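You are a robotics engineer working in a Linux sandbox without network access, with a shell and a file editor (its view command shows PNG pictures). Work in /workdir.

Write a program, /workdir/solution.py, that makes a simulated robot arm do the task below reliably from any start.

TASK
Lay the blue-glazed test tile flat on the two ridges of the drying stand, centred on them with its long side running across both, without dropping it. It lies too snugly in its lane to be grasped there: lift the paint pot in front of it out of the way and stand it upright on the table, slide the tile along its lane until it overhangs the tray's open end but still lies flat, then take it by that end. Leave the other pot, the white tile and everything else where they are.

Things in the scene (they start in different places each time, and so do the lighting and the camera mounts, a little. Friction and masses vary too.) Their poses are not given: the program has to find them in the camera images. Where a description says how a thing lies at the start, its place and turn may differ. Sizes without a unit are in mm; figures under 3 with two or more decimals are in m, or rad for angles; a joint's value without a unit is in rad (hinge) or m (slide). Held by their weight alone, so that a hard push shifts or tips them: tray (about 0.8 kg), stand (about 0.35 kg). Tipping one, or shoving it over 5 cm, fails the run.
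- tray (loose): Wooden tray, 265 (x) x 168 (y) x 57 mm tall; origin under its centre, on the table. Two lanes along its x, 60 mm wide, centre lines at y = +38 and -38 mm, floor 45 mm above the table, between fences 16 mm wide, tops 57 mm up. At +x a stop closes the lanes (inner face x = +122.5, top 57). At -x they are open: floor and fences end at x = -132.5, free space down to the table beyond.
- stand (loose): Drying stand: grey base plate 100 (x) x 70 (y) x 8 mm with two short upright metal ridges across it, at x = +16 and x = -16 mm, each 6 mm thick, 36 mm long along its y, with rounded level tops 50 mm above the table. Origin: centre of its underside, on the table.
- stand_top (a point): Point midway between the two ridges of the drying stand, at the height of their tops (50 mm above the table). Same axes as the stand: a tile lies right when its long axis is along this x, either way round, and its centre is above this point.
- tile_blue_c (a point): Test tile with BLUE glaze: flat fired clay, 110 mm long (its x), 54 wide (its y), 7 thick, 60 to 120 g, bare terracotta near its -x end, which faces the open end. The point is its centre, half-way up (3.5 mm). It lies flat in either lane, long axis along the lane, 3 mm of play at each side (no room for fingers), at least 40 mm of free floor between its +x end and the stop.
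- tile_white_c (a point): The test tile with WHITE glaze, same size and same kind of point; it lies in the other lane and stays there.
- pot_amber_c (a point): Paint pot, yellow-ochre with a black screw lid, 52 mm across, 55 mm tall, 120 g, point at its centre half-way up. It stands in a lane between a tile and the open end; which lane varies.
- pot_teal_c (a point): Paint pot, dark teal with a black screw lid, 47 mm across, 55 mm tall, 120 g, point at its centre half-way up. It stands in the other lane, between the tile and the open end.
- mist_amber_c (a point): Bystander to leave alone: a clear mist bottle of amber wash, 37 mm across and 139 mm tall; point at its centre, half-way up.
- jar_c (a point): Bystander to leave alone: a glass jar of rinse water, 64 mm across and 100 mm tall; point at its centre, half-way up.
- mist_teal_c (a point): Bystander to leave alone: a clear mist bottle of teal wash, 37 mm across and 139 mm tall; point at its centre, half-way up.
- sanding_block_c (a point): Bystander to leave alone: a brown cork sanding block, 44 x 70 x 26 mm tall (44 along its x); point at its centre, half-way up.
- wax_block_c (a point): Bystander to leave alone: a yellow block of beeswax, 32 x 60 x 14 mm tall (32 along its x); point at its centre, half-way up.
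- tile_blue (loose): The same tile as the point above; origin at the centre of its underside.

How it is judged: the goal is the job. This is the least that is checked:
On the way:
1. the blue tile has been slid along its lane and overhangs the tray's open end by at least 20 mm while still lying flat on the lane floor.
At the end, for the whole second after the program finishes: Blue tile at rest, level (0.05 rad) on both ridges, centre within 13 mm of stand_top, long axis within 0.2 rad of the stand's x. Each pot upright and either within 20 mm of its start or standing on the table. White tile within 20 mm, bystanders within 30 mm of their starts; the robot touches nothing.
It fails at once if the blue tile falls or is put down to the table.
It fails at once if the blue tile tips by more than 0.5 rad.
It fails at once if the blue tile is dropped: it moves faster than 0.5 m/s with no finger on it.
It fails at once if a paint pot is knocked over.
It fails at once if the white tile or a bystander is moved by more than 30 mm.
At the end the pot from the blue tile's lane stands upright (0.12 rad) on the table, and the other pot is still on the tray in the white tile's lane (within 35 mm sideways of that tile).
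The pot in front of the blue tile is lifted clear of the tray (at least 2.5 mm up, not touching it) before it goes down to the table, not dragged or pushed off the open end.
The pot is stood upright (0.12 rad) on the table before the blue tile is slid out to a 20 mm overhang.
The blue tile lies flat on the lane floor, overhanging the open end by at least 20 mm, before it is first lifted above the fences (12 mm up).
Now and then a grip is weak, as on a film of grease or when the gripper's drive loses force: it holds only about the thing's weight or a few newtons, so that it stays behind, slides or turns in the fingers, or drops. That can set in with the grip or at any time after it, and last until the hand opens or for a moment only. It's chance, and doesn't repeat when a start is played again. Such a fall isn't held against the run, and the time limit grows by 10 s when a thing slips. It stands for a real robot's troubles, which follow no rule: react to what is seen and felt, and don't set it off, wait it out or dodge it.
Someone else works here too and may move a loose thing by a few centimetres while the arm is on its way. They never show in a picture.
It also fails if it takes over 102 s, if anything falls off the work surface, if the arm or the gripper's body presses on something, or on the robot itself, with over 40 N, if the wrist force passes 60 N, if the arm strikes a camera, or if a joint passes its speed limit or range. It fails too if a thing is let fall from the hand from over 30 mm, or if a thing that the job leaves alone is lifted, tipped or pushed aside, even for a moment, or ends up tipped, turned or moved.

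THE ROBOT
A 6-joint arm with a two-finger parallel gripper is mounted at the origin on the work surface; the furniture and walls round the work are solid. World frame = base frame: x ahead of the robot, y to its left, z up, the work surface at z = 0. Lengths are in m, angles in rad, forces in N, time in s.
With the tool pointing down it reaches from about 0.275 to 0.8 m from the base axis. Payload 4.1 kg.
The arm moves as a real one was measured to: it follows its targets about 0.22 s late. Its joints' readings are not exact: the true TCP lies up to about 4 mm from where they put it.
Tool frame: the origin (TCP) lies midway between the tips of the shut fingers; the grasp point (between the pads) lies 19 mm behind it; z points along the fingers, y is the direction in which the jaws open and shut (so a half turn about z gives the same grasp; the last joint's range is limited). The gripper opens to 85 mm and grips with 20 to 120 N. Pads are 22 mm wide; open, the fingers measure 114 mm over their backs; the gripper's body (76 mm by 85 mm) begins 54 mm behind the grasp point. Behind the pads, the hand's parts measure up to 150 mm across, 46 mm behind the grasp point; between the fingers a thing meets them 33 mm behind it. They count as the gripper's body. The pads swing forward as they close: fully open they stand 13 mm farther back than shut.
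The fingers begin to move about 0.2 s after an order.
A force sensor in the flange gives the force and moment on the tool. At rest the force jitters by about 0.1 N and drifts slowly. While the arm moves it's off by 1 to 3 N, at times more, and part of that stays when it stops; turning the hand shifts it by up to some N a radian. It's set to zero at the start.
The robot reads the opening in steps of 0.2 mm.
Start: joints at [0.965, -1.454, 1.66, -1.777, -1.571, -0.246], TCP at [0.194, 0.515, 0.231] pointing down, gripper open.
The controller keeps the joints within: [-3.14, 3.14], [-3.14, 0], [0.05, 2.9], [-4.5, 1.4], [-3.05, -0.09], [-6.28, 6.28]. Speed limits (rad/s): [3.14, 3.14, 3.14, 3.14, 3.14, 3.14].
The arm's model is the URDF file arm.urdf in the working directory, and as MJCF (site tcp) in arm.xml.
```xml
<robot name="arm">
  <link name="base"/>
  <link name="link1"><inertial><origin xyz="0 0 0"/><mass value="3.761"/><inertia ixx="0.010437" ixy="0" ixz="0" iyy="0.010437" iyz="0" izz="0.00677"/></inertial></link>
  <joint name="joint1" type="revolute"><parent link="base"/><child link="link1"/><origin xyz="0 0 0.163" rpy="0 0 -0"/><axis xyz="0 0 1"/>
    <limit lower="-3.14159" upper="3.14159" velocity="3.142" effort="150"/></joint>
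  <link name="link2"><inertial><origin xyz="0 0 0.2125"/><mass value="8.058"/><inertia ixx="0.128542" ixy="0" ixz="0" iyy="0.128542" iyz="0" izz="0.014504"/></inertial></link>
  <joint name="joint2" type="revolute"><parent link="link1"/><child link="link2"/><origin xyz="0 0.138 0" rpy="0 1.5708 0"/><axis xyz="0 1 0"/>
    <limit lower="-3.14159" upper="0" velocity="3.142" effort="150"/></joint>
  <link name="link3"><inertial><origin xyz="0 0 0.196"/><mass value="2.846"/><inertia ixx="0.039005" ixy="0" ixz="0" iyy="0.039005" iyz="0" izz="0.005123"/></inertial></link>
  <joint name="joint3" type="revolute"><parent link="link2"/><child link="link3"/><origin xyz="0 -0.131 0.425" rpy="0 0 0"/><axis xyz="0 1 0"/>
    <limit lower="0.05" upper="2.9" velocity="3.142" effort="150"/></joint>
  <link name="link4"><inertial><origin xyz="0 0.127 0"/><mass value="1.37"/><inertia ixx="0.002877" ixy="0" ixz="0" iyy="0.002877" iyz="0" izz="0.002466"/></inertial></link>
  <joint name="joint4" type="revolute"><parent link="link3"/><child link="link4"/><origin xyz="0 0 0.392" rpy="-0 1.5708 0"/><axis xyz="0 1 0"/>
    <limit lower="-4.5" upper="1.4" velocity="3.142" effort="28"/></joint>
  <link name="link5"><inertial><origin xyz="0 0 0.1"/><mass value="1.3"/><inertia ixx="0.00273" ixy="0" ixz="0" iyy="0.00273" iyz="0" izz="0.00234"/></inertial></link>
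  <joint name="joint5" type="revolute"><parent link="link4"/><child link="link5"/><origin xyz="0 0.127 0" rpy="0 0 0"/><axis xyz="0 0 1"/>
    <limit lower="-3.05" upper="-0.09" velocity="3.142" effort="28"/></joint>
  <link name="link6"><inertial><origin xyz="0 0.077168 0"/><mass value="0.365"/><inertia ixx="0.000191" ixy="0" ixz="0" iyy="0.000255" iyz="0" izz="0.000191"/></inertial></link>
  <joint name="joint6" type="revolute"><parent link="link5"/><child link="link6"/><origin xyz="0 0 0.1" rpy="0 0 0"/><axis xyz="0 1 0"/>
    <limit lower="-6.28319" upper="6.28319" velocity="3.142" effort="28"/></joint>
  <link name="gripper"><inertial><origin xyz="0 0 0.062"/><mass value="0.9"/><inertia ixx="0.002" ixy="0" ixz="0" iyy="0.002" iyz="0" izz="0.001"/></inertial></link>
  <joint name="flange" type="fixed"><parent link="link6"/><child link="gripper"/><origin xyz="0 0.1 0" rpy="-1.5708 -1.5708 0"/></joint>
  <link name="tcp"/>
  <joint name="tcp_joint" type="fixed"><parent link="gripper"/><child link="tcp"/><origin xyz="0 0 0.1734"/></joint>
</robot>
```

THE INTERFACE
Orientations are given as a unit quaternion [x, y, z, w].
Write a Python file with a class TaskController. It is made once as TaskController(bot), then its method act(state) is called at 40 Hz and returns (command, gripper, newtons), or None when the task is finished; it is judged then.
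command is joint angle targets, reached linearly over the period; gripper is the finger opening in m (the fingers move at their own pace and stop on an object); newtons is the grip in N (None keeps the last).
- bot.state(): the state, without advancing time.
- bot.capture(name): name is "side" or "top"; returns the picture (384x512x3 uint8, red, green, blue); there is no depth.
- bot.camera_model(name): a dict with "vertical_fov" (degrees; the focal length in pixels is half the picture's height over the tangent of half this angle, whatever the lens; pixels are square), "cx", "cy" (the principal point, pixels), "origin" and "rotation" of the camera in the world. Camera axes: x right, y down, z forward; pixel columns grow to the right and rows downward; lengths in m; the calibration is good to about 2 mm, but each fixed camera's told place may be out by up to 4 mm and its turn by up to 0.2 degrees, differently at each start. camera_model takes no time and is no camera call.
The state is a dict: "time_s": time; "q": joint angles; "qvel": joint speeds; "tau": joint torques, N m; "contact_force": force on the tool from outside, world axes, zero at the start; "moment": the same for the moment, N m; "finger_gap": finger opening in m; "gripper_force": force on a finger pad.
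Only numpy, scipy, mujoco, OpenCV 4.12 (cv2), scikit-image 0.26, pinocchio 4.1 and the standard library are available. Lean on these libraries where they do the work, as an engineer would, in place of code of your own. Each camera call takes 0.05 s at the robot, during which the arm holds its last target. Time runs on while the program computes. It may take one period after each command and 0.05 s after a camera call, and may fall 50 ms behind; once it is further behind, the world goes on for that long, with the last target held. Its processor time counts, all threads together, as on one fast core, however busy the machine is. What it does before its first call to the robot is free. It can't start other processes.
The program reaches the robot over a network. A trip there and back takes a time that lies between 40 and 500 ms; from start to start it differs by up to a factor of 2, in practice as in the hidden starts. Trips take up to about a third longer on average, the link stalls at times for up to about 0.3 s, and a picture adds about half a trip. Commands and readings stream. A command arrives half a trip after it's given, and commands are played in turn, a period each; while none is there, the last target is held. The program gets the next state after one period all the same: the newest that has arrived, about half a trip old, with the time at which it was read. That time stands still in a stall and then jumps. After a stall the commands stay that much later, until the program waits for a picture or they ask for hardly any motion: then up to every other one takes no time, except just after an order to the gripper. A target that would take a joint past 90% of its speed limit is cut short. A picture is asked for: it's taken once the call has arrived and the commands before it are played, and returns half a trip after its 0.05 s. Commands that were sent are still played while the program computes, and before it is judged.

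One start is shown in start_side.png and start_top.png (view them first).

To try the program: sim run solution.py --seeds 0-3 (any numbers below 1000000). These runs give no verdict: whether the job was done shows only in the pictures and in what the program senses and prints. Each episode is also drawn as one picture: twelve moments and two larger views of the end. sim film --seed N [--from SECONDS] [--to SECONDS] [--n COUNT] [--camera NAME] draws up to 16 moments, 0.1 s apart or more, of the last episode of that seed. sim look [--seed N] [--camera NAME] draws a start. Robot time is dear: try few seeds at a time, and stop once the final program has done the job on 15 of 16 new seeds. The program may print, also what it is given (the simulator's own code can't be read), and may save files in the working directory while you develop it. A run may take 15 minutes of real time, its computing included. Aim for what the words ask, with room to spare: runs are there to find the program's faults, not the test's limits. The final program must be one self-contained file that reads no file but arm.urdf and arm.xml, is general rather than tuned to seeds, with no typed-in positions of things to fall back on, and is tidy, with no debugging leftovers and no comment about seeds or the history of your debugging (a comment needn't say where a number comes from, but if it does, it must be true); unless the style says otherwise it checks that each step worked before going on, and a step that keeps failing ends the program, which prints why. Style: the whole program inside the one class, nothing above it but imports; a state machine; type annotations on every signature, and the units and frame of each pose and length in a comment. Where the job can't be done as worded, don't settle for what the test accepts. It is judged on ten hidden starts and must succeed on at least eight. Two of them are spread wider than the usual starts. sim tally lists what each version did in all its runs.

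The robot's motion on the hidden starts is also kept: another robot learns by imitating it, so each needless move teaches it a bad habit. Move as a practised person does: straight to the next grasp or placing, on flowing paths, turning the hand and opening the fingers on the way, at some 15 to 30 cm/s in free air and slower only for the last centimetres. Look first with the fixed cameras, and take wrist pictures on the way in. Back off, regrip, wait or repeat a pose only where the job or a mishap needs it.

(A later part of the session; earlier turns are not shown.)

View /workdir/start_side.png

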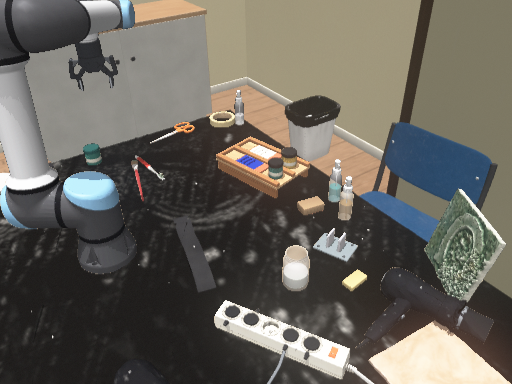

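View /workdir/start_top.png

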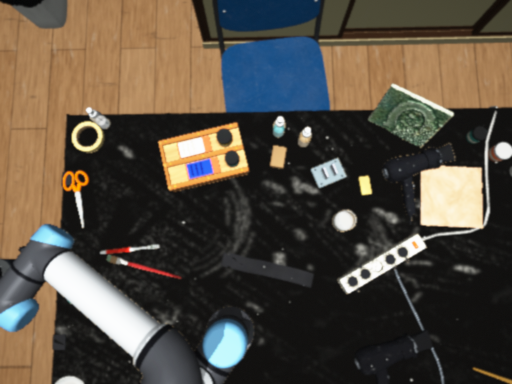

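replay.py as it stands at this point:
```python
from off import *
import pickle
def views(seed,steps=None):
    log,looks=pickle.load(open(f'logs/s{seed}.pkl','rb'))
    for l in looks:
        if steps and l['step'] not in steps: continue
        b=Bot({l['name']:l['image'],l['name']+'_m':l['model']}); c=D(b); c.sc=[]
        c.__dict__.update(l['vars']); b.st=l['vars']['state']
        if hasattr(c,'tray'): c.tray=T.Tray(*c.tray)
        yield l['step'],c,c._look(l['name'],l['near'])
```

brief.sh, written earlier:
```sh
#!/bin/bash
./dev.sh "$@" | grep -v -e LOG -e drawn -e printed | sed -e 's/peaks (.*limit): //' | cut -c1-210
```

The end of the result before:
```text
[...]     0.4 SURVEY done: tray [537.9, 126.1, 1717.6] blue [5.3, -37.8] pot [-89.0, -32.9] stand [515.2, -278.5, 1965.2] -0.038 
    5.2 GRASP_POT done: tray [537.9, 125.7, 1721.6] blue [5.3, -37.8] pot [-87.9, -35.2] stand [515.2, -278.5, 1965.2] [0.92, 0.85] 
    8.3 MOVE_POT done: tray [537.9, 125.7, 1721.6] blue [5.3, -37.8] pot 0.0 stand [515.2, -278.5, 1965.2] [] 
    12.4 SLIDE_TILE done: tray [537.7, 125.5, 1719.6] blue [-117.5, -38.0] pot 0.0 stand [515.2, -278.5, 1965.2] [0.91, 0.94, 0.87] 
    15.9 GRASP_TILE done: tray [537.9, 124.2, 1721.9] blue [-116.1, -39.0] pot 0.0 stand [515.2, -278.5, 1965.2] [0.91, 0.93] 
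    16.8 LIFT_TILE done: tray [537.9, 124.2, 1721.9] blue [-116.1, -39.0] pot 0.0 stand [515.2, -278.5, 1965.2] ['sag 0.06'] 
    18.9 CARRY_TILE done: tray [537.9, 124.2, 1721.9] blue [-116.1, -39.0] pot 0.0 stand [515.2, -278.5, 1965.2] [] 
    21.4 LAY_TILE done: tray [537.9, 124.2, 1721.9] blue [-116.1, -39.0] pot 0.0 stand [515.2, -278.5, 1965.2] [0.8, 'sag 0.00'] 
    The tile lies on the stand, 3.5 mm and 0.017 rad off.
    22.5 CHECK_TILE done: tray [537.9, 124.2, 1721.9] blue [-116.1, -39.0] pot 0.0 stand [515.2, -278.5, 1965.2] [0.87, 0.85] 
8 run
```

```bash
cd /workdir; cp logs2/s{0,1,2,3,4,5,6,7,11,12,14}.pkl logs/; cat > t13.py <<'E'
from replay import *
import glob
R=[]
for f in sorted(glob.glob('logs/s*.pkl')):
    log,_=pickle.load(open(f,'rb')); p=[l for l in log if l[1]=='MOVE_POT'][-1][2][:2]
    st,c,v=next(views(f[6:-4],['SLIDE_TILE'])); c._track_tray(v)
    tray=c._tray_solids(v,c.tray); behind=c._from_world(c.tray.pose,p)[1]*c._from_world(c.tray.pose,v.eye)[1]<0
    m=lambda x:(c._pot_solids(*x,0,c.tray.paints[0])+tray) if behind else (tray+c._pot_solids(*x,0,c.tray.paints[0]))
    q,sc=c._locate(v,m,p,(.03,.03)); d=c._from_world(np.r_[p,c.tray.pose[2]],q)*1e3
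    st,k,w=next(views(f[6:-4],['GRASP_TILE'])); b=k.tray.blue[0]; k._track_tray(w); k._track_on_tray(w,'blue',.15)
    print(f,behind,'pot',d,round(sc,2),'push %.1f'%((k.tray.blue[0]-b)*1e3),'side',c.side_error['tray']*1e3); R.append((d[0],(k.tray.blue[0]-b)*1e3))
R=np.array(R); print(np.corrcoef(R.T)[0,1],R.mean(0),R.std(0),np.std(R[:,0]-R[:,1]))
E
python t13.py; python - <<'E'
import pickle
log,_=pickle.load(open('logs/s100.pkl','rb'))
print([(round(l[3]['gripper_force']),round(l[3]['finger_gap']*1e3,1)) for l in log if l[1]=='LIFT_TILE'][:32])
E
```

```text
logs/s0.pkl True pot [0.4 2.1] 0.81 push 1.0 side [-5.1 -3. ]
logs/s1.pkl True pot [2.5 0.8] 0.87 push 5.4 side [ 1.3 -8.7]
logs/s100.pkl False pot [-2.7 -2.7] 0.74 push 0.2 side [-5.1 -5.5]
logs/s101.pkl True pot [-2.7 -6.5] 0.72 push 3.1 side [-1.4 -3.3]
logs/s102.pkl True pot [-1.3  0. ] 0.65 push 3.9 side [ -8.5 -15.4]
logs/s103.pkl True pot [ 9.3 -0.5] 0.79 push 10.8 side [-2.1  1.5]
logs/s104.pkl False pot [ 0.3 -0.8] 0.9 push -0.4 side [-0.3 -2.8]
logs/s105.pkl False pot [ 3.9 -1.2] 0.84 push 2.7 side [ -5.  -12.6]
logs/s106.pkl False pot [ 0.2 -0.8] 0.85 push 1.6 side [-1.5 -3. ]
logs/s107.pkl False pot [-1.6 -1.3] 0.87 push 1.4 side [-3.5  2. ]
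logs/s11.pkl True pot [-1.  -2.3] 0.85 push 0.8 side [4.8 5.8]
logs/s12.pkl False pot [ 0.7 -0.5] 0.9 push 0.2 side [-4.8 -1.8]
logs/s14.pkl True pot [3.4 3.2] 0.88 push 9.1 side [-2.4 -7.5]
logs/s2.pkl True pot [ 5.7 -2.2] 0.86 push 6.0 side [-0.1  4.3]
logs/s3.pkl False pot [-2.1 -1.9] 0.87 push -0.8 side [-0.9 -2.7]
logs/s4.pkl True pot [-0.6 -1.5] 0.84 push -0.7 side [ 0.3 -1.2]
logs/s5.pkl False pot [-1.6  1.2] 0.77 push 0.9 side [1.2 5.3]
logs/s6.pkl False pot [-0.8 -1. ] 0.89 push 0.1 side [3.7 4.1]
logs/s7.pkl False pot [ 2.  -0.4] 0.85 push 0.7 side [-3.6 -1.4]
0.7694741201960505 [0.7 2.4] [3.  3.2] 2.1162598101147916
[(36, 53.0), (36, 53.0), (36, 53.0), (36, 53.0), (36, 53.0), (36, 53.0), (34, 53.0), (36, 53.0), (36, 53.0), (18, 53.5), (16, 53.7), (15, 53.7), (14, 53.7), (14, 53.7), (14, 53.7), (14, 53.7), (14, 53.7), (14, 53.7), (13, 53.7), (13, 53.7), (13, 53.7), (13, 53.7), (39, 53.0), (39, 53.0), (39, 53.0), (39, 53.0), (39, 53.0), (39, 53.0), (39, 53.0), (39, 53.0), (39, 53.0), (39, 53.0)]
```

```bash
cd /workdir; cat > t14.py <<'E'
from replay import *
import glob
rng=np.random.default_rng(1); vis=[]
for f in sorted(glob.glob('logs/s*.pkl')):
    V=list(views(f[6:-4],['LAY_TILE']))
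    if not V: continue
    st,c,v=V[-1]; log,looks=pickle.load(open(f,'rb')); g=looks[2]['vars']['stand']; R=[]; S=[]
    for k in range(8):
        c.stand=g+rng.uniform(-1,1,3)*[.04,.04,.35]; c.sc=[]; c._track_stand(v,.07); R.append(c.stand-g); S.append(max(c.sc))
    print(f,np.mean(R,0)*1e3,np.abs(R).max(0)*1e3,min(S))
    w=c._window(v,c._stand_solids(v,g),10); vis.append(cv2.resize(v.image[w],(320,280),interpolation=cv2.INTER_CUBIC)); cv2.putText(vis[-1],f[6:-4],(3,14),0,.5,(0,255,0))
while len(vis)%6: vis.append(0*vis[0])
cv2.imwrite('a.png',np.vstack([np.hstack(vis[k:k+6]) for k in range(0,len(vis),6)])[...,::-1])
E
python t14.py
```

View /workdir/a.png

```text
logs/s0.pkl [0.  0.4 8.2] [ 0.8  0.7 29.6] 0.71
logs/s1.pkl [ 30.1 -29.9 250. ] [ 30.7  30.1 262.8] 0.8
logs/s100.pkl [-0.1  0.3 26.4] [ 0.9  0.7 34.1] 0.74
logs/s101.pkl [-0.4  0.4  1.6] [0.5 0.9 7.2] 0.74
logs/s102.pkl [-0.1  0.7 -3.1] [ 0.3  1.  27.1] 0.72
logs/s104.pkl [-0.1  0.3  4.1] [ 0.8  0.9 15.7] 0.75
logs/s105.pkl [-0.5  0.5  6.6] [ 0.7  0.8 12.6] 0.8
logs/s106.pkl [-0.2 -0.4  2.1] [ 0.6  0.8 10.5] 0.79
logs/s107.pkl [-0.3 -0.4 18.2] [ 0.9  0.8 27.6] 0.72
logs/s11.pkl [-0.4 -0.3 -8.1] [ 0.6  1.  16.9] 0.75
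logs/s12.pkl [-0.1 -0.   5.8] [0.5 0.2 8.8] 0.8
logs/s14.pkl [-0.1  0.1  3.2] [ 0.2  0.3 20.1] 0.77
logs/s2.pkl [ 30.9 -29.6 229. ] [ 32.9  30.9 238.7] 0.66
logs/s3.pkl [ -0.9  -0.8 -23.6] [ 1.3  1.3 36.9] 0.67
logs/s4.pkl [-0.5 -0.3 -1.2] [ 0.7  0.6 13.8] 0.77
logs/s5.pkl [-0.3 -0.6  0.3] [ 0.8  1.6 10.1] 0.67
logs/s6.pkl [-0.3  0.   2.7] [ 0.9  0.5 18. ] 0.7
logs/s7.pkl [ 0.2  0.1 21.1] [ 1.3  1.  43.2] 0.57
```

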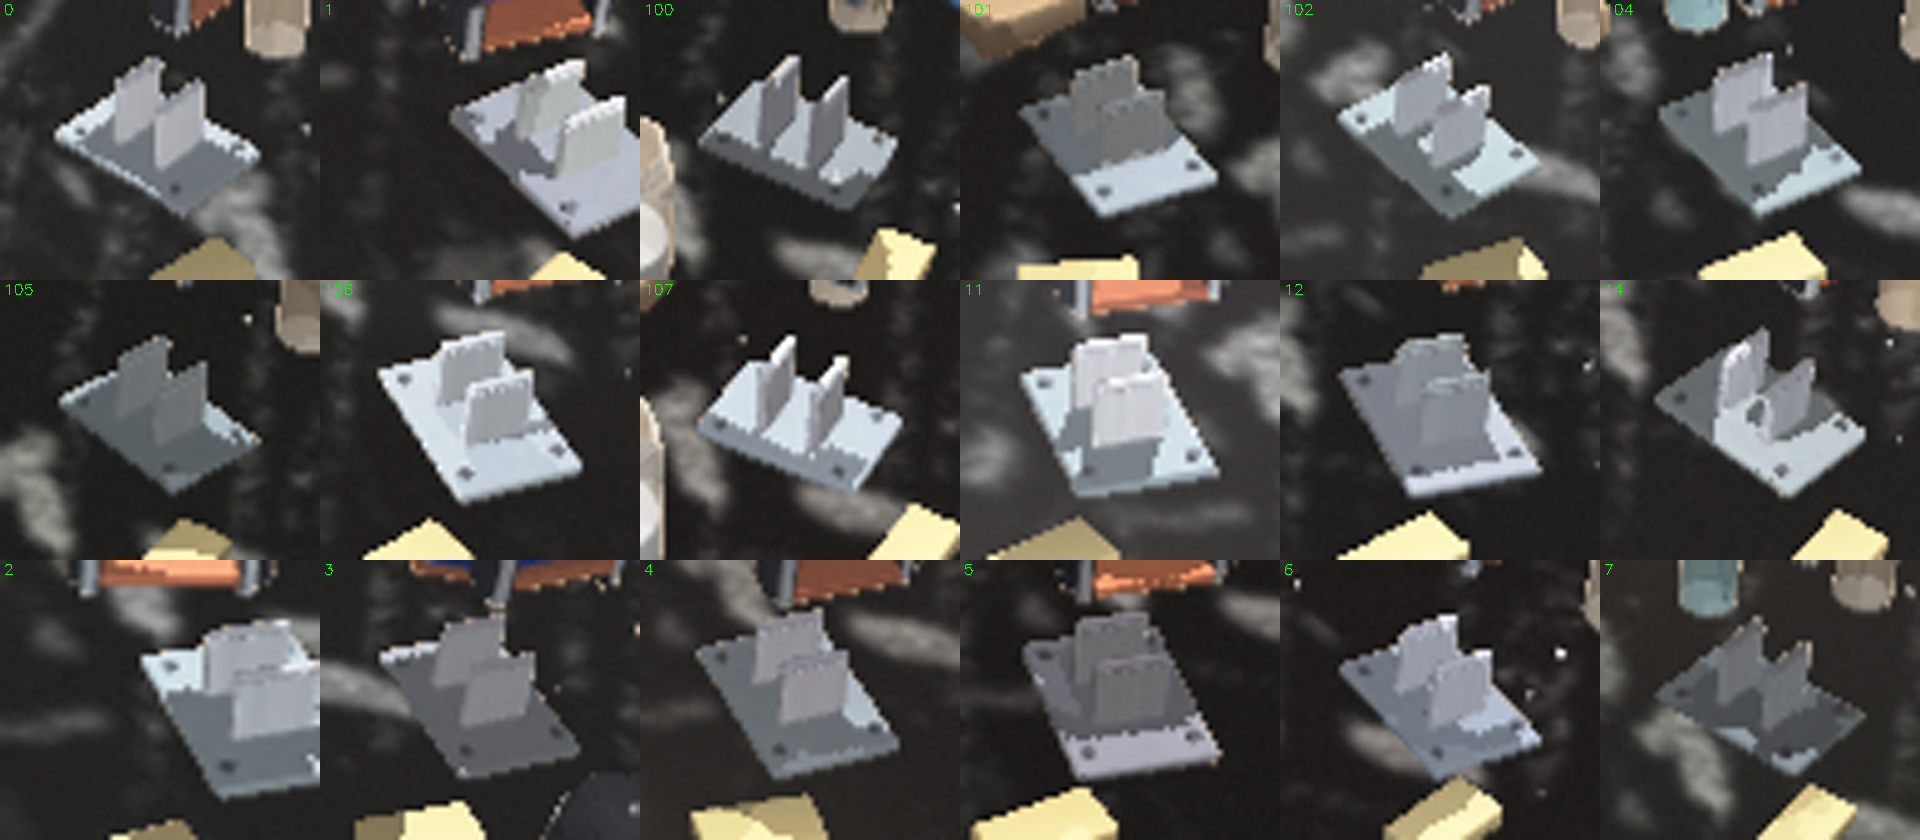

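```bash
cd /workdir && cat -n solution.py | sed -n 1,520p
```

```bash
cd /workdir && cat -n solution.py | sed -n '521,$p' | head -c 29000
```

```bash
cd /workdir && cat brief.sh devtail.py; ls
```

```text
     1	from collections import Counter, deque
     2	from collections.abc import Callable, Generator, Sequence
     3	from enum import Enum, auto
     4	from functools import partial
     5	from itertools import product
     6	from typing import Any, NamedTuple
     7	
     8	import cv2
     9	import mujoco
    10	import numpy as np
    11	from scipy.ndimage import convolve1d, map_coordinates
    12	from scipy.optimize import approx_fprime, least_squares
    13	from scipy.spatial.transform import Rotation
    14	
    15	
    16	class TaskController:
    17	    """Moves the pot aside, slides the blue tile out of its lane and lays it on the drying stand.
    18	
    19	    Things are found by fitting drawn 3-D models to the pictures: with both cameras at the start,
    20	    then with the side camera, which the arm does not block, before each grasp, push and placing.
    21	
    22	    Lengths are in m, angles in rad, forces in N, times in s. Kinds of pose:
    23	      hand pose    [x, y, z, yaw], world frame: the TCP, pointing down, its jaws opening along yaw
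    24	      planar pose  [x, y, yaw], world frame: the origin and the x axis of a thing
    25	    """
    26	
    27	    class Step(Enum):
    28	        """States of the machine. Each is run by the method of its name, which returns the next."""
    29	        SURVEY = auto()
    30	        GRASP_POT = auto()
    31	        MOVE_POT = auto()
    32	        SLIDE_TILE = auto()
    33	        GRASP_TILE = auto()
    34	        LIFT_TILE = auto()
    35	        CARRY_TILE = auto()
    36	        LAY_TILE = auto()
    37	        CHECK_TILE = auto()
    38	        FIND_POT = auto()  # this and the next three are reached only after a mishap
    39	        FIND_TILE = auto()
    40	        RETURN_TILE = auto()
    41	        RETAKE_TILE = auto()
    42	        DONE = auto()
    43	
    44	    class GiveUp(Exception):
    45	        """The job cannot be carried on; the message says why."""
    46	
    47	    class Tray(NamedTuple):
    48	        """The tray and what is on it."""
    49	        pose: np.ndarray  # planar pose
    50	        lane: float  # m, tray frame: y of the blue tile's lane
    51	        blue: np.ndarray  # m, tray frame: [x, y] of the blue tile's centre
    52	        white: np.ndarray  # m, tray frame: the same for the white tile
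    53	        pot: np.ndarray | None  # m, tray frame: the same for the pot in the blue tile's lane, until it has left
    54	        other_pot: np.ndarray  # m, tray frame: the same for the pot in the white tile's lane
    55	        paints: tuple[str, str] = ("amber", "teal")  # of pot and other_pot
    56	
    57	    class Solid(NamedTuple):
    58	        """A convex prism, with the paint of its top and of its sides."""
    59	        corners: np.ndarray  # m: bottom ring, then top ring
    60	        top: str
    61	        side: str
    62	
    63	    class View(NamedTuple):
    64	        """A picture and what is needed to compare a model with it."""
    65	        image: np.ndarray
    66	        eye: np.ndarray  # m, world frame: where the camera is
    67	        camera: np.ndarray  # 3x4 projection from the world frame (m) to pixels
    68	        clear: np.ndarray  # mask of the pixels that cannot be the robot's hand
    69	
    70	    Model = Callable[[np.ndarray], list[Solid]]  # parameters -> solids (world frame), far to near
    71	    Window = tuple[slice, slice]  # rows and columns of a picture
    72	    Leg = tuple[np.ndarray, float]  # hand pose to pass through, speed on the way there (m/s)
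    73	    Run = Generator[None, None, Step]  # a step: yields once a period
    74	    Motion = Generator[None, None, bool]  # part of a step: yields once a period, returns success
    75	
    76	    # Sizes of the things, m.
    77	    FLOOR_Z = 0.045  # tray frame
    78	    OPEN_END_X = -0.1325  # tray frame
    79	    STOP_X = 0.1225  # tray frame
    80	    LANE_Y = 0.038  # tray frame
    81	    RIDGE_X, RIDGE_Z = 0.016, 0.050  # stand frame
    82	    TILE_HALF_LENGTH, TILE_THICKNESS = 0.055, 0.007
    83	    GLAZE_X, GLAZE_Y = (-0.030, 0.052), (-0.0255, 0.0255)  # tile frame
    84	    POT_RADIUS = {"amber": 0.0245, "teal": 0.022}  # of the lids as they are drawn
    85	
    86	    # Distances of the job, m.
    87	    OVERHANG = 0.040  # of the tile past the open end, which leaves its centre 15 mm inside
    88	    LEAST_OVERHANG = 0.031  # with less, the pads would stick out past the tile's end
    89	    PAD_X = OPEN_END_X - 0.021  # tray frame: the middle of the pads when they take the tile
    90	    FINGER_BACK = 0.008  # from the TCP to the back of a shut fingertip
    91	    POT_GRIP_Z = 0.015  # TCP above the pot's underside
    92	    TILE_GRIP_Z = -0.011  # TCP above the tile's underside
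    93	    PUSH_Z = 0.0475  # TCP, world frame: between the lane floor and the tile's top
    94	    HOVER_Z = 0.115  # TCP, world frame: clears the pots on the tray
    95	    LOOK_Z = 0.135  # TCP, world frame: shows what is below, and keeps a hanging tile off the ridges
    96	    CARRY_Z = 0.175  # TCP, world frame: clears the mist bottles
    97	    OFF_CENTRE = 0.009  # most that is accepted between the centres of tile and stand
    98	    OPEN = 0.085  # finger opening
    99	    EMPTY_GAP = 0.038  # a smaller opening means that nothing is held
   100	
   101	    POT_GRIP_N, TILE_GRIP_N = 20.0, 32.0  # light enough for a thing to give way if it touches early
   102	    TOUCH_N = 7.0  # rise of the upward wrist force that ends a descent
   103	    BUMP_N = 14.0  # change of the wrist force that ends any move
   104	    LEVEL, STEEP = 0.10, 0.55  # rad: sag of a held tile that is ignored, and that the stand can still level
   105	
   106	    PERIOD = 0.025  # s
   107	    FAST, BRISK, SLOW = 0.28, 0.15, 0.03  # m/s: in free air, near things, just before contact
   108	    CREEP = 0.010  # m/s: towards a contact that may come at any moment
   109	    TURN_RATE = 1.7  # rad/s
   110	    SMOOTHING = 15  # periods over which corners, starts and stops are rounded
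   111	    MAX_TRIES = 5  # of any one step
   112	
   113	    # The table grid, world frame: rows along x, columns along y, from a corner (m) in cells (m).
   114	    GRID_CORNER, GRID_CELL, GRID_SHAPE = np.array([0.0, -0.8]), 0.0025, (340, 640)
   115	    CIRCLE = np.array([(np.cos(angle), np.sin(angle), 0.0) for angle in np.arange(16) * np.pi / 8])
   116	    OVERSAMPLE = 3
   117	    SEEN, CLEARLY_SEEN = 0.50, 0.66  # correlations between a model and the picture
   118	    PAINTS = {  # red, green, blue; the table comes first, as the background
   119	        "table": (30, 30, 30), "leg": (120, 75, 50),
   120	        "floor": (250, 235, 170), "floor side": (190, 160, 110),
   121	        "fence": (225, 150, 85), "fence side": (150, 95, 60),
   122	        "clay": (240, 145, 95), "clay side": (160, 90, 65),
   123	        "blue": (40, 70, 215), "white": (250, 250, 250),
   124	        "lid": (58, 58, 58), "lid side": (38, 38, 38), "label": (190, 190, 180),
   125	        "amber": (165, 135, 70), "teal": (55, 100, 90),
   126	        "plate": (175, 190, 205), "plate side": (60, 65, 70),
   127	        "ridge": (220, 220, 225), "ridge side": (185, 185, 190),
   128	    }
   129	
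   130	    # What is known of the scene; the steps fill it in.
   131	    tray: Tray
   132	    stand: np.ndarray  # planar pose
   133	    pot_place: np.ndarray  # m, world frame: [x, y] where the pot came down on the table
   134	    room: np.ndarray  # m: distance from each cell of the table grid to the nearest clutter
   135	    tile: np.ndarray  # planar pose of the blue tile, lying or held level
   136	    tile_z: float  # m, world frame: the height of its underside
   137	    grasp: np.ndarray  # hand pose that holds the tile in that pose
   138	
   139	    def __init__(self, bot: Any) -> None:
   140	        cv2.setNumThreads(1)
   141	        self.arm = mujoco.MjModel.from_xml_path("arm.xml")
   142	        self.arm_data = mujoco.MjData(self.arm)
   143	        self.palette = np.array(list(self.PAINTS.values()), np.uint8)
   144	
   145	        self.bot = bot
   146	        self.state: dict[str, Any] = bot.state()
   147	        self.joints = np.array(self.state["q"], float)  # last joint targets
   148	        self.target = self._hand_pose()  # commanded hand pose
   149	        self.opening, self.grip = self.OPEN, self.POT_GRIP_N
   150	        self.faltered = False  # whether the present grip has lost its force at any time
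   151	        self.push_z = self.PUSH_Z
   152	        self.side_error: dict[str, np.ndarray] = {}  # m, world frame: as seen from the side less true
   153	
   154	        self.step = self.Step.SURVEY
   155	        self.run = self._survey()
   156	        self.tries = Counter([self.step])
   157	        self.trouble = ""
   158	
   159	    # ---------------------------------------------------------------- the state machine
   160	
   161	    def act(self, state: dict[str, Any]) -> tuple[np.ndarray, float, float] | None:
   162	        """Advances the present step by one period and returns the order for the robot."""
   163	        self.state = state
   164	        try:
   165	            while self.step is not self.Step.DONE:
   166	                try:
   167	                    next(self.run)
   168	                except StopIteration as end:
   169	                    self._enter(end.value)
   170	                else:
   171	                    self.joints = self._solve_joints(self.target)
   172	                    return self.joints, self.opening, self.grip
   173	        except self.GiveUp as reason:
   174	            print(f"Gave up in {self.step.name}: {reason}.")
   175	        return None
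   176	
   177	    def _enter(self, step: Step) -> None:
   178	        self.step = step
   179	        self.tries[step] += 1
   180	        if self.tries[step] > self.MAX_TRIES:
   181	            raise self.GiveUp(f"{self.MAX_TRIES} tries were not enough; in the last, {self.trouble}")
   182	        if step is not self.Step.DONE:
   183	            self.run = getattr(self, "_" + step.name.lower())()
   184	
   185	    def _mishap(self, trouble: str, step: Step) -> Step:
   186	        """Reports what went wrong and passes on the step that deals with it."""
   187	        self.trouble = trouble
   188	        print(f"{self.state['time_s']:.1f} s, {self.step.name}: {trouble}.")
   189	        return step
   190	
   191	    def _survey(self) -> Run:
   192	        """Finds the tray, what is on it, the stand and the free parts of the table."""
   193	        top, side = self._look("top"), self._look("side")
   194	        if not (self._survey_tray(top, side) and self._survey_stand(top, side)):
   195	            yield
   196	            return self._mishap("the tray or the stand is not seen", self.Step.SURVEY)
   197	        self._note_tile_in_lane()
   198	        return self.Step.GRASP_POT
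   199	
   200	    def _grasp_pot(self) -> Run:
   201	        """Takes the pot from above, with the jaws along the lane and so away from the other pot."""
   202	        yield from self._travel(self._over_tray(*self.tray.pot, self.HOVER_Z), self.OPEN)
   203	        view = self._look("side", "tray")
   204	        if not (self._track_tray(view) and self._track_on_tray(view, "pot") > self.SEEN):
   205	            return self._mishap("the pot is not seen in its lane", self.Step.FIND_POT)
   206	        grasp = self._over_tray(*self.tray.pot, self._pot_z(self.tray.pot, self.tray.blue) + self.POT_GRIP_Z)
   207	        trouble = yield from self._take(grasp, self.POT_GRIP_N)
   208	        return self._mishap(trouble, self.Step.GRASP_POT) if trouble else self.Step.MOVE_POT
   209	
   210	    def _move_pot(self) -> Run:
   211	        """Lifts the pot over the fences, round the other pot, and stands it beside the tray."""
   212	        start, spot = self.target, self._free_spot()
   213	        lift_z, down = start[2] + 0.055, self._over_tray(*spot, self.POT_GRIP_Z)
   214	        legs = [(self._at(start, lift_z), self.BRISK), (self._at(down, lift_z), self.FAST)]
   215	        if spot[1] * self.tray.lane < 0 and self.tray.pot[0] < self.tray.other_pot[0] + 0.06:
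   216	            legs.insert(1, (self._over_tray(self.tray.other_pot[0] + 0.07, self.tray.lane / 2, lift_z), self.FAST))
   217	
   218	        def over_lane() -> bool:
   219	            return np.linalg.norm((self.target - start)[:2]) < 0.01
   220	
   221	        def needs_care() -> bool:
   222	            # A pot that is still sliding when it has left the lane is best brought down without delay.
   223	            return self.faltered and (over_lane() or self._pressing())
   224	
   225	        def near_table() -> bool:
   226	            return np.linalg.norm((self.target - down)[:2]) < 0.01 and self.target[2] < down[2] + 0.04
   227	
   228	        yield from self._move(legs + self._way_down(down, self.SLOW), self.TOUCH_N,
   229	                              lambda: self._holding() and not needs_care())
   230	        if self._holding() and (needs_care() or not near_table()):  # it may hang lower in the fingers
   231	            rest, z = start if over_lane() else down, max(self._hand_pose()[2], self.target[2])
   232	            yield from self._move([(self._at(self.target, z), self.FAST), (self._at(rest, z), self.BRISK),
   233	                                   (self._at(rest, min(z, rest[2] + 0.04)), self.BRISK), (rest, self.CREEP)],
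   234	                                  self.TOUCH_N / 2, self._holding)
   235	        yield from self._settle()
   236	        if not self._holding():
   237	            return self._mishap("the pot slipped out of the fingers", self.Step.FIND_POT)
   238	        if over_lane():
   239	            yield from self._release()
   240	            return self._mishap("the grip on the pot gave way, so it was put back", self.Step.GRASP_POT)
   241	        if not near_table():
   242	            raise self.GiveUp("the pot met something short of the table")
   243	        yield from self._release()
   244	        self.tray, self.pot_place = self.tray._replace(pot=None), self.target[:2]
   245	        return self.Step.SLIDE_TILE
   246	
   247	    def _slide_tile(self) -> Run:
   248	        """Puts the shut fingertips down behind the tile and pushes it out over the open end."""
   249	        yield from self._travel(self._at(self._push_start(), 0.09), 0.0)
   250	        view = self._look("side", "tray")
   251	        if not (self._track_tray(view) and self._track_on_tray(view, "blue") > self.SEEN):
   252	            return self._mishap("the blue tile is not seen in its lane", self.Step.FIND_TILE)
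   253	        if self.tries[self.step] == 1 and self._pot_on_table(view, self.pot_place) < self.SEEN:
   254	            raise self.GiveUp("the pot is not seen standing where it was put down")
   255	        centre_x = self.OPEN_END_X - self.OVERHANG + self.TILE_HALF_LENGTH  # m, tray frame
< truncated lines 256-294 >
...lf._settle()
   295	            return self._mishap(f"the grip gave way (sag {sag:.2f} rad), so the tile was put back", self.Step.FIND_TILE)
   296	        return self.Step.CARRY_TILE
   297	
   298	    def _carry_tile(self) -> Run:
   299	        """Carries the tile over the bystanders to above the stand."""
   300	        above = self._laying_pose()
   301	        arrived = yield from self._move([(self._at(self.target, self.CARRY_Z), 0.24),
   302	                                         (self._at(above, self.CARRY_Z), self.FAST),
   303	                                         (self._at(above, self.LOOK_Z), 0.2)], self.BUMP_N, self._holding)
   304	        if not self._holding():
   305	            return self._mishap("the tile slipped out of the fingers", self.Step.FIND_TILE)
   306	        if not arrived:
   307	            return self._mishap("the hand met something", self.Step.CARRY_TILE)
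   308	        return self.Step.LAY_TILE
   309	
   310	    def _lay_tile(self) -> Run:
   311	        """Looks at the stand and the tile once more, lowers the tile onto the ridges and lets go."""
   312	        yield from self._settle(0.007)
   313	        view = self._look("side", "stand")
   314	        if not self._recheck_stand(view, []):
   315	            return self._mishap("the stand is not seen", self.Step.LAY_TILE)
   316	        self._follow_hand()
   317	        sag = self._sag(view)
   318	        if sag > self.STEEP:
   319	            return self._mishap("the tile has turned in the fingers and hangs down", self.Step.RETURN_TILE)
   320	        if sag > self.LEVEL or self.faltered:
   321	            print(f"The tile has slipped and sags by {sag:.2f} rad; the far ridge will lever it level.")
   322	            goal = self._laying_pose()
   323	            yield from self._move([(self._at(goal, goal[2] + 0.06), self.BRISK),
   324	                                   (self._at(goal, goal[2] + 0.015), 0.05), (goal, 0.015)], self.BUMP_N, self._holding)
   325	        else:
   326	            self._track_held_tile(view)
   327	            goal = self._laying_pose()
   328	            yield from self._move(self._way_down(goal, self.SLOW), self.TOUCH_N, self._holding)
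   329	        yield from self._settle()
   330	        if not self._holding():
   331	            return self._mishap("the tile slipped out of the fingers", self.Step.FIND_TILE)
   332	        if self.target[2] > goal[2] + 0.012:
   333	            self.faltered = True
   334	            yield from self._move([(self._at(self.target, self.LOOK_Z), self.BRISK)], self.BUMP_N)
   335	            return self._mishap("the tile touched down early", self.Step.LAY_TILE)
   336	        yield from self._release()
   337	        self.tile, self.tile_z = self._centred_tile(), self.RIDGE_Z
   338	        return self.Step.CHECK_TILE
   339	
   340	    def _check_tile(self) -> Run:
   341	        """Withdraws the hand and checks that the tile lies centred on the stand."""
   342	        yield from self._withdraw()
   343	        view = self._look("side", "stand")
   344	        if not self._track_loose_tile(view, 0.03):
   345	            return self._mishap("the tile is not seen on the stand", self.Step.FIND_TILE)
   346	        self._recheck_stand(view, self._placed(self._tile_solids(0.0, 0.0, self.tile_z, "blue"), self.tile))
   347	        error = self.tile - self._centred_tile()
   348	        offset = np.linalg.norm(error[:2])
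   349	        if offset > self.OFF_CENTRE or abs(error[2]) > 0.14:
   350	            return self._mishap(f"the tile lies {offset * 1e3:.0f} mm and {error[2]:.2f} rad off",
   351	                                self.Step.RETAKE_TILE)
   352	        print(f"The tile lies on the stand, {offset * 1e3:.1f} mm and {abs(error[2]):.3f} rad off.")
   353	        return self.Step.DONE
   354	
   355	    def _find_pot(self) -> Run:
   356	        """Looks for the pot standing in its lane, on the tiles or on the table under the hand."""
   357	        yield from self._withdraw()
   358	        view = self._look("side", "tray")
   359	        self._track_tray(view)
   360	        model = self._tray_model(view, "pot")
   361	        place, score = max(self._search(view, model, np.array([-0.09, self.tray.lane]), (0.04, 0.006)),
   362	                           self._search(view, model, np.array([self.tray.blue[0], 0.0]), (0.056, 0.06)),
   363	                           key=lambda match: match[1])
   364	        if self._pot_on_table(view, self.target[:2]) > max(score, self.CLEARLY_SEEN):
   365	            self.tray = self.tray._replace(pot=None)
   366	            return self.Step.SLIDE_TILE
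   367	        if score < self.SEEN:
   368	            raise self.GiveUp("the pot is not seen standing on the tray or on the table")
   369	        self.tray = self.tray._replace(pot=place)
   370	        return self.Step.GRASP_POT
   371	
   372	    def _find_tile(self) -> Run:
   373	        """Looks for the blue tile in its lane, on the stand and on the table."""
   374	        yield from self._withdraw()
   375	        view = self._look("side", "tray")
   376	        if self._track_tray(view) and self._track_on_tray(view, "blue", 0.15) > self.CLEARLY_SEEN:
   377	            return self.Step.GRASP_TILE
   378	        view = self._look("side", "stand")
   379	        self.tile, self.tile_z = self._centred_tile(), self.RIDGE_Z
   380	        if self._track_loose_tile(view, 0.02):
   381	            return self.Step.CHECK_TILE
   382	        if self._find_tile_on_table(view) or self._find_tile_on_table(self._look("top")):
   383	            return self.Step.RETAKE_TILE
   384	        raise self.GiveUp("the tile is not seen lying flat, glaze up, in its lane, on the stand or on the table")
   385	
   386	    def _return_tile(self) -> Run:
   387	        """Takes a hanging tile back and swings it down flat about its low end, in its lane."""
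   388	        if np.linalg.norm(self._from_world(self.tile, self.grasp)) < 0.028:
   389	            raise self.GiveUp("the tile hangs in a grip that does not fit the lane")
   390	        radius, high_z = 0.10, self.CARRY_Z + 0.065  # m: a little over the hanging length; TCP, world frame
   391	        arc = [self._over_tray(self.PAD_X + radius * (1 - np.cos(angle)), self.tray.lane,
   392	                               self.FLOOR_Z + self.TILE_GRIP_Z + radius * np.sin(angle), across=True)
   393	               for angle in np.linspace(np.pi / 2, 0.0, 14)]
   394	        yield from self._move([(self._at(self.target, high_z), 0.2), (self._at(arc[0], high_z), 0.2),
   395	                               (self._at(arc[0], arc[0][2] + 0.02), self.BRISK),
   396	                               *((pose, 0.035) for pose in arc)], self.BUMP_N, self._holding)
   397	        yield from self._settle()
   398	        return self.Step.FIND_TILE
   399	
   400	    def _retake_tile(self) -> Run:
   401	        """Takes the tile by its long edges where it lies, on the stand or on the table."""
   402	        self.grasp = self._loose_grasp()
   403	        yield from self._travel(self._at(self.grasp, self.HOVER_Z), self.OPEN, self.CARRY_Z)
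   404	        trouble = yield from self._take(self.grasp, self.TILE_GRIP_N)
   405	        return self._mishap(trouble, self.Step.FIND_TILE) if trouble else self.Step.LIFT_TILE
   406	
   407	    # ---------------------------------------------------------------- where to go
   408	
   409	    @staticmethod
   410	    def _to_world(pose: np.ndarray, points: Any) -> np.ndarray:
   411	        """Points (m, 3-D) given in the frame of a planar pose, in the world frame."""
   412	        cos, sin = np.cos(pose[2]), np.sin(pose[2])
   413	        return np.asarray(points) @ [[cos, sin, 0], [-sin, cos, 0], [0, 0, 1]] + [pose[0], pose[1], 0]
   414	
   415	    @staticmethod
   416	    def _from_world(pose: np.ndarray, point: np.ndarray) -> np.ndarray:
   417	        """[x, y] (m) of a point of the world frame in the frame of a planar pose."""
   418	        cos, sin = np.cos(pose[2]), np.sin(pose[2])
   419	        return (point[:2] - pose[:2]) @ [[cos, -sin], [sin, cos]]
   420	
   421	    @staticmethod
   422	    def _nearest_turn(yaw: float, reference: float) -> float:
   423	        """The yaw, give or take half turns, that is nearest to the reference."""
   424	        return yaw + np.pi * np.round((reference - yaw) / np.pi)
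   425	
   426	    @staticmethod
   427	    def _at(pose: np.ndarray, z: float) -> np.ndarray:
   428	        """A hand pose moved to the height z (m, world frame)."""
   429	        return np.array([pose[0], pose[1], z, pose[3]])
   430	
   431	    def _over_tray(self, x: float, y: float, z: float, across: bool = False) -> np.ndarray:
   432	        """Hand pose at a point (m, tray frame), with the jaws along the lanes or across them."""
   433	        # Of two equal quarter turns, the one towards the middle of the last joint's range is taken.
   434	        reference = self.target[3] + np.copysign(0.1, self.joints[5])
   435	        yaw = self._nearest_turn(self.tray.pose[2] + across * np.pi / 2, reference)
   436	        return np.r_[self._to_world(self.tray.pose, [x, y, z]), yaw]
   437	
   438	    def _push_start(self) -> np.ndarray:
   439	        """Hand pose with the fingertips between the tile and the stop."""
   440	        rear_x = self.tray.blue[0] + self.TILE_HALF_LENGTH  # m, tray frame
   441	        return self._over_tray(min(rear_x + 0.024, (rear_x + self.STOP_X) / 2), self.tray.lane, self.push_z)
   442	
   443	    def _room_at(self, points: np.ndarray) -> np.ndarray:
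   444	        """Distance (m) from points on the table (m, world frame) to the nearest clutter."""
   445	        cells = np.rint((points[:, :2] - self.GRID_CORNER) / self.GRID_CELL).astype(int)
   446	        return self.room[tuple(np.clip(cells, 0, np.array(self.GRID_SHAPE) - 1).T)]
   447	
   448	    def _free_spot(self) -> np.ndarray:
   449	        """The nearest place beside the tray with room for pot and fingers: [x, y], m, tray frame."""
   450	        spots = np.array(list(product(np.arange(-0.10, 0.125, 0.01),
   451	                                      (-0.17, -0.155, -0.14, 0.14, 0.155, 0.17), [0.0])))
   452	        room = np.min([self._room_at(self._to_world(self.tray.pose, spots + [along, 0, 0]))
   453	                       for along in (-0.035, 0.0, 0.035)], axis=0)
   454	        radius = np.linalg.norm(self._to_world(self.tray.pose, spots), axis=1)
   455	        usable = (room > 0.032) & (radius > 0.29) & (radius < 0.77)
   456	        usable &= (spots[:, 1] * self.tray.lane > 0) | (spots[:, 0] > self.tray.other_pot[0] + 0.06)
   457	        if not usable.any():
   458	            raise self.GiveUp("there is no free place for the pot beside the tray")
   459	        cost = np.linalg.norm(spots[:, :2] - self.tray.pot, axis=1) + 6.0 * np.maximum(0.055 - room, 0.0)
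   460	        return spots[np.argmin(np.where(usable, cost, np.inf)), :2]
   461	
   462	    def _loose_grasp(self) -> np.ndarray:
   463	        """Hand pose for taking the tile from the stand or the table, where the fingers have room."""
   464	        along = 0.0  # m, tile frame
   465	        if self.tile_z == 0.0:
   466	            room = {x: self._room_at(self._to_world(self.tile, [[x, -0.05, 0], [x, 0.05, 0]])).min()
   467	                    for x in (0.0, -0.02, 0.02, -0.035, 0.035)}
   468	            along = max(room, key=lambda x: min(room[x], 0.035))
   469	            if room[along] < 0.01 or not 0.28 < np.linalg.norm(self.tile[:2]) < 0.79:
   470	                raise self.GiveUp("the tile lies where the fingers cannot get at it")
   471	        z = max(self.tile_z + self.TILE_GRIP_Z, -0.0015)  # half open, the fingertips end short of the TCP
   472	        return np.r_[self._to_world(self.tile, [along, 0, z]),
   473	                     self._nearest_turn(self.tile[2] + np.pi / 2, self.target[3])]
   474	
   475	    def _centred_tile(self) -> np.ndarray:
   476	        """Planar pose of the tile lying right on the stand, turned as little as need be."""
   477	        return np.r_[self.stand[:2], self._nearest_turn(self.stand[2], self.tile[2])]
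   478	
   479	    def _laying_pose(self) -> np.ndarray:
   480	        """Hand pose that puts the held tile on the middle of the ridges."""
   481	        goal = self._centred_tile()
   482	        tcp = np.r_[self._from_world(self.tile, self.grasp), self.grasp[2] - self.tile_z + self.RIDGE_Z]
   483	        return np.r_[self._to_world(goal, tcp), self.grasp[3] + goal[2] - self.tile[2]]
   484	
   485	    def _way_down(self, goal: np.ndarray, last_speed: float) -> list[Leg]:
   486	        """Legs down to a hand pose, lined up 45 mm above it, the last 12 mm at last_speed (m/s)."""
   487	        lined_up_z = max(goal[2] + 0.045, self.target[2] - 0.02)
   488	        return [(self._at(goal, lined_up_z), self.BRISK), (self._at(goal, goal[2] + 0.012), self.BRISK),
   489	                (goal, last_speed)]
   490	
   491	    # ---------------------------------------------------------------- arm and hand
   492	
   493	    def _tool_frame(self, joints: np.ndarray) -> tuple[np.ndarray, np.ndarray]:
   494	        """Position (m) and rotation matrix of the TCP in the world frame."""
   495	        self.arm_data.qpos[:] = joints
   496	        mujoco.mj_kinematics(self.arm, self.arm_data)
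   497	        site = self.arm_data.site("tcp")
   498	        return site.xpos.copy(), site.xmat.reshape(3, 3).copy()
   499	
   500	    def _hand_pose(self, near_yaw: float = 0.0) -> np.ndarray:
   501	        """Hand pose from the newest joint readings, its yaw within a half turn of near_yaw."""
   502	        position, rotation = self._tool_frame(self.state["q"])
   503	        turn = np.angle(complex(*rotation[:2, 1]) * np.exp(-1j * near_yaw))
   504	        return np.r_[position, near_yaw + turn]
   505	
   506	    def _solve_joints(self, pose: np.ndarray) -> np.ndarray:
   507	        """Joint angles for a hand pose, by damped Newton steps from the last targets."""
   508	        cos, sin = np.cos(pose[3]), np.sin(pose[3])
   509	        wanted = np.array([[-sin, cos, 0], [cos, sin, 0], [0, 0, -1]])
   510	        joints, jacobian = self.joints.copy(), np.zeros((6, 6))
   511	        for _ in range(2):
   512	            position, rotation = self._tool_frame(joints)
   513	            mujoco.mj_comPos(self.arm, self.arm_data)
   514	            mujoco.mj_jacSite(self.arm, self.arm_data, jacobian[:3], jacobian[3:], self.arm.site("tcp").id)
   515	            error = np.r_[pose[:3] - position, Rotation.from_matrix(wanted @ rotation.T).as_rotvec()]
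   516	            joints += np.linalg.solve(jacobian.T @ jacobian + 1e-4 * np.eye(6), jacobian.T @ error)
   517	        return joints
   518	
   519	    def _path(self, legs: Sequence[Leg]) -> np.ndarray:
   520	        """One hand pose per period along the legs, with corners, start and stop rounded."""
```

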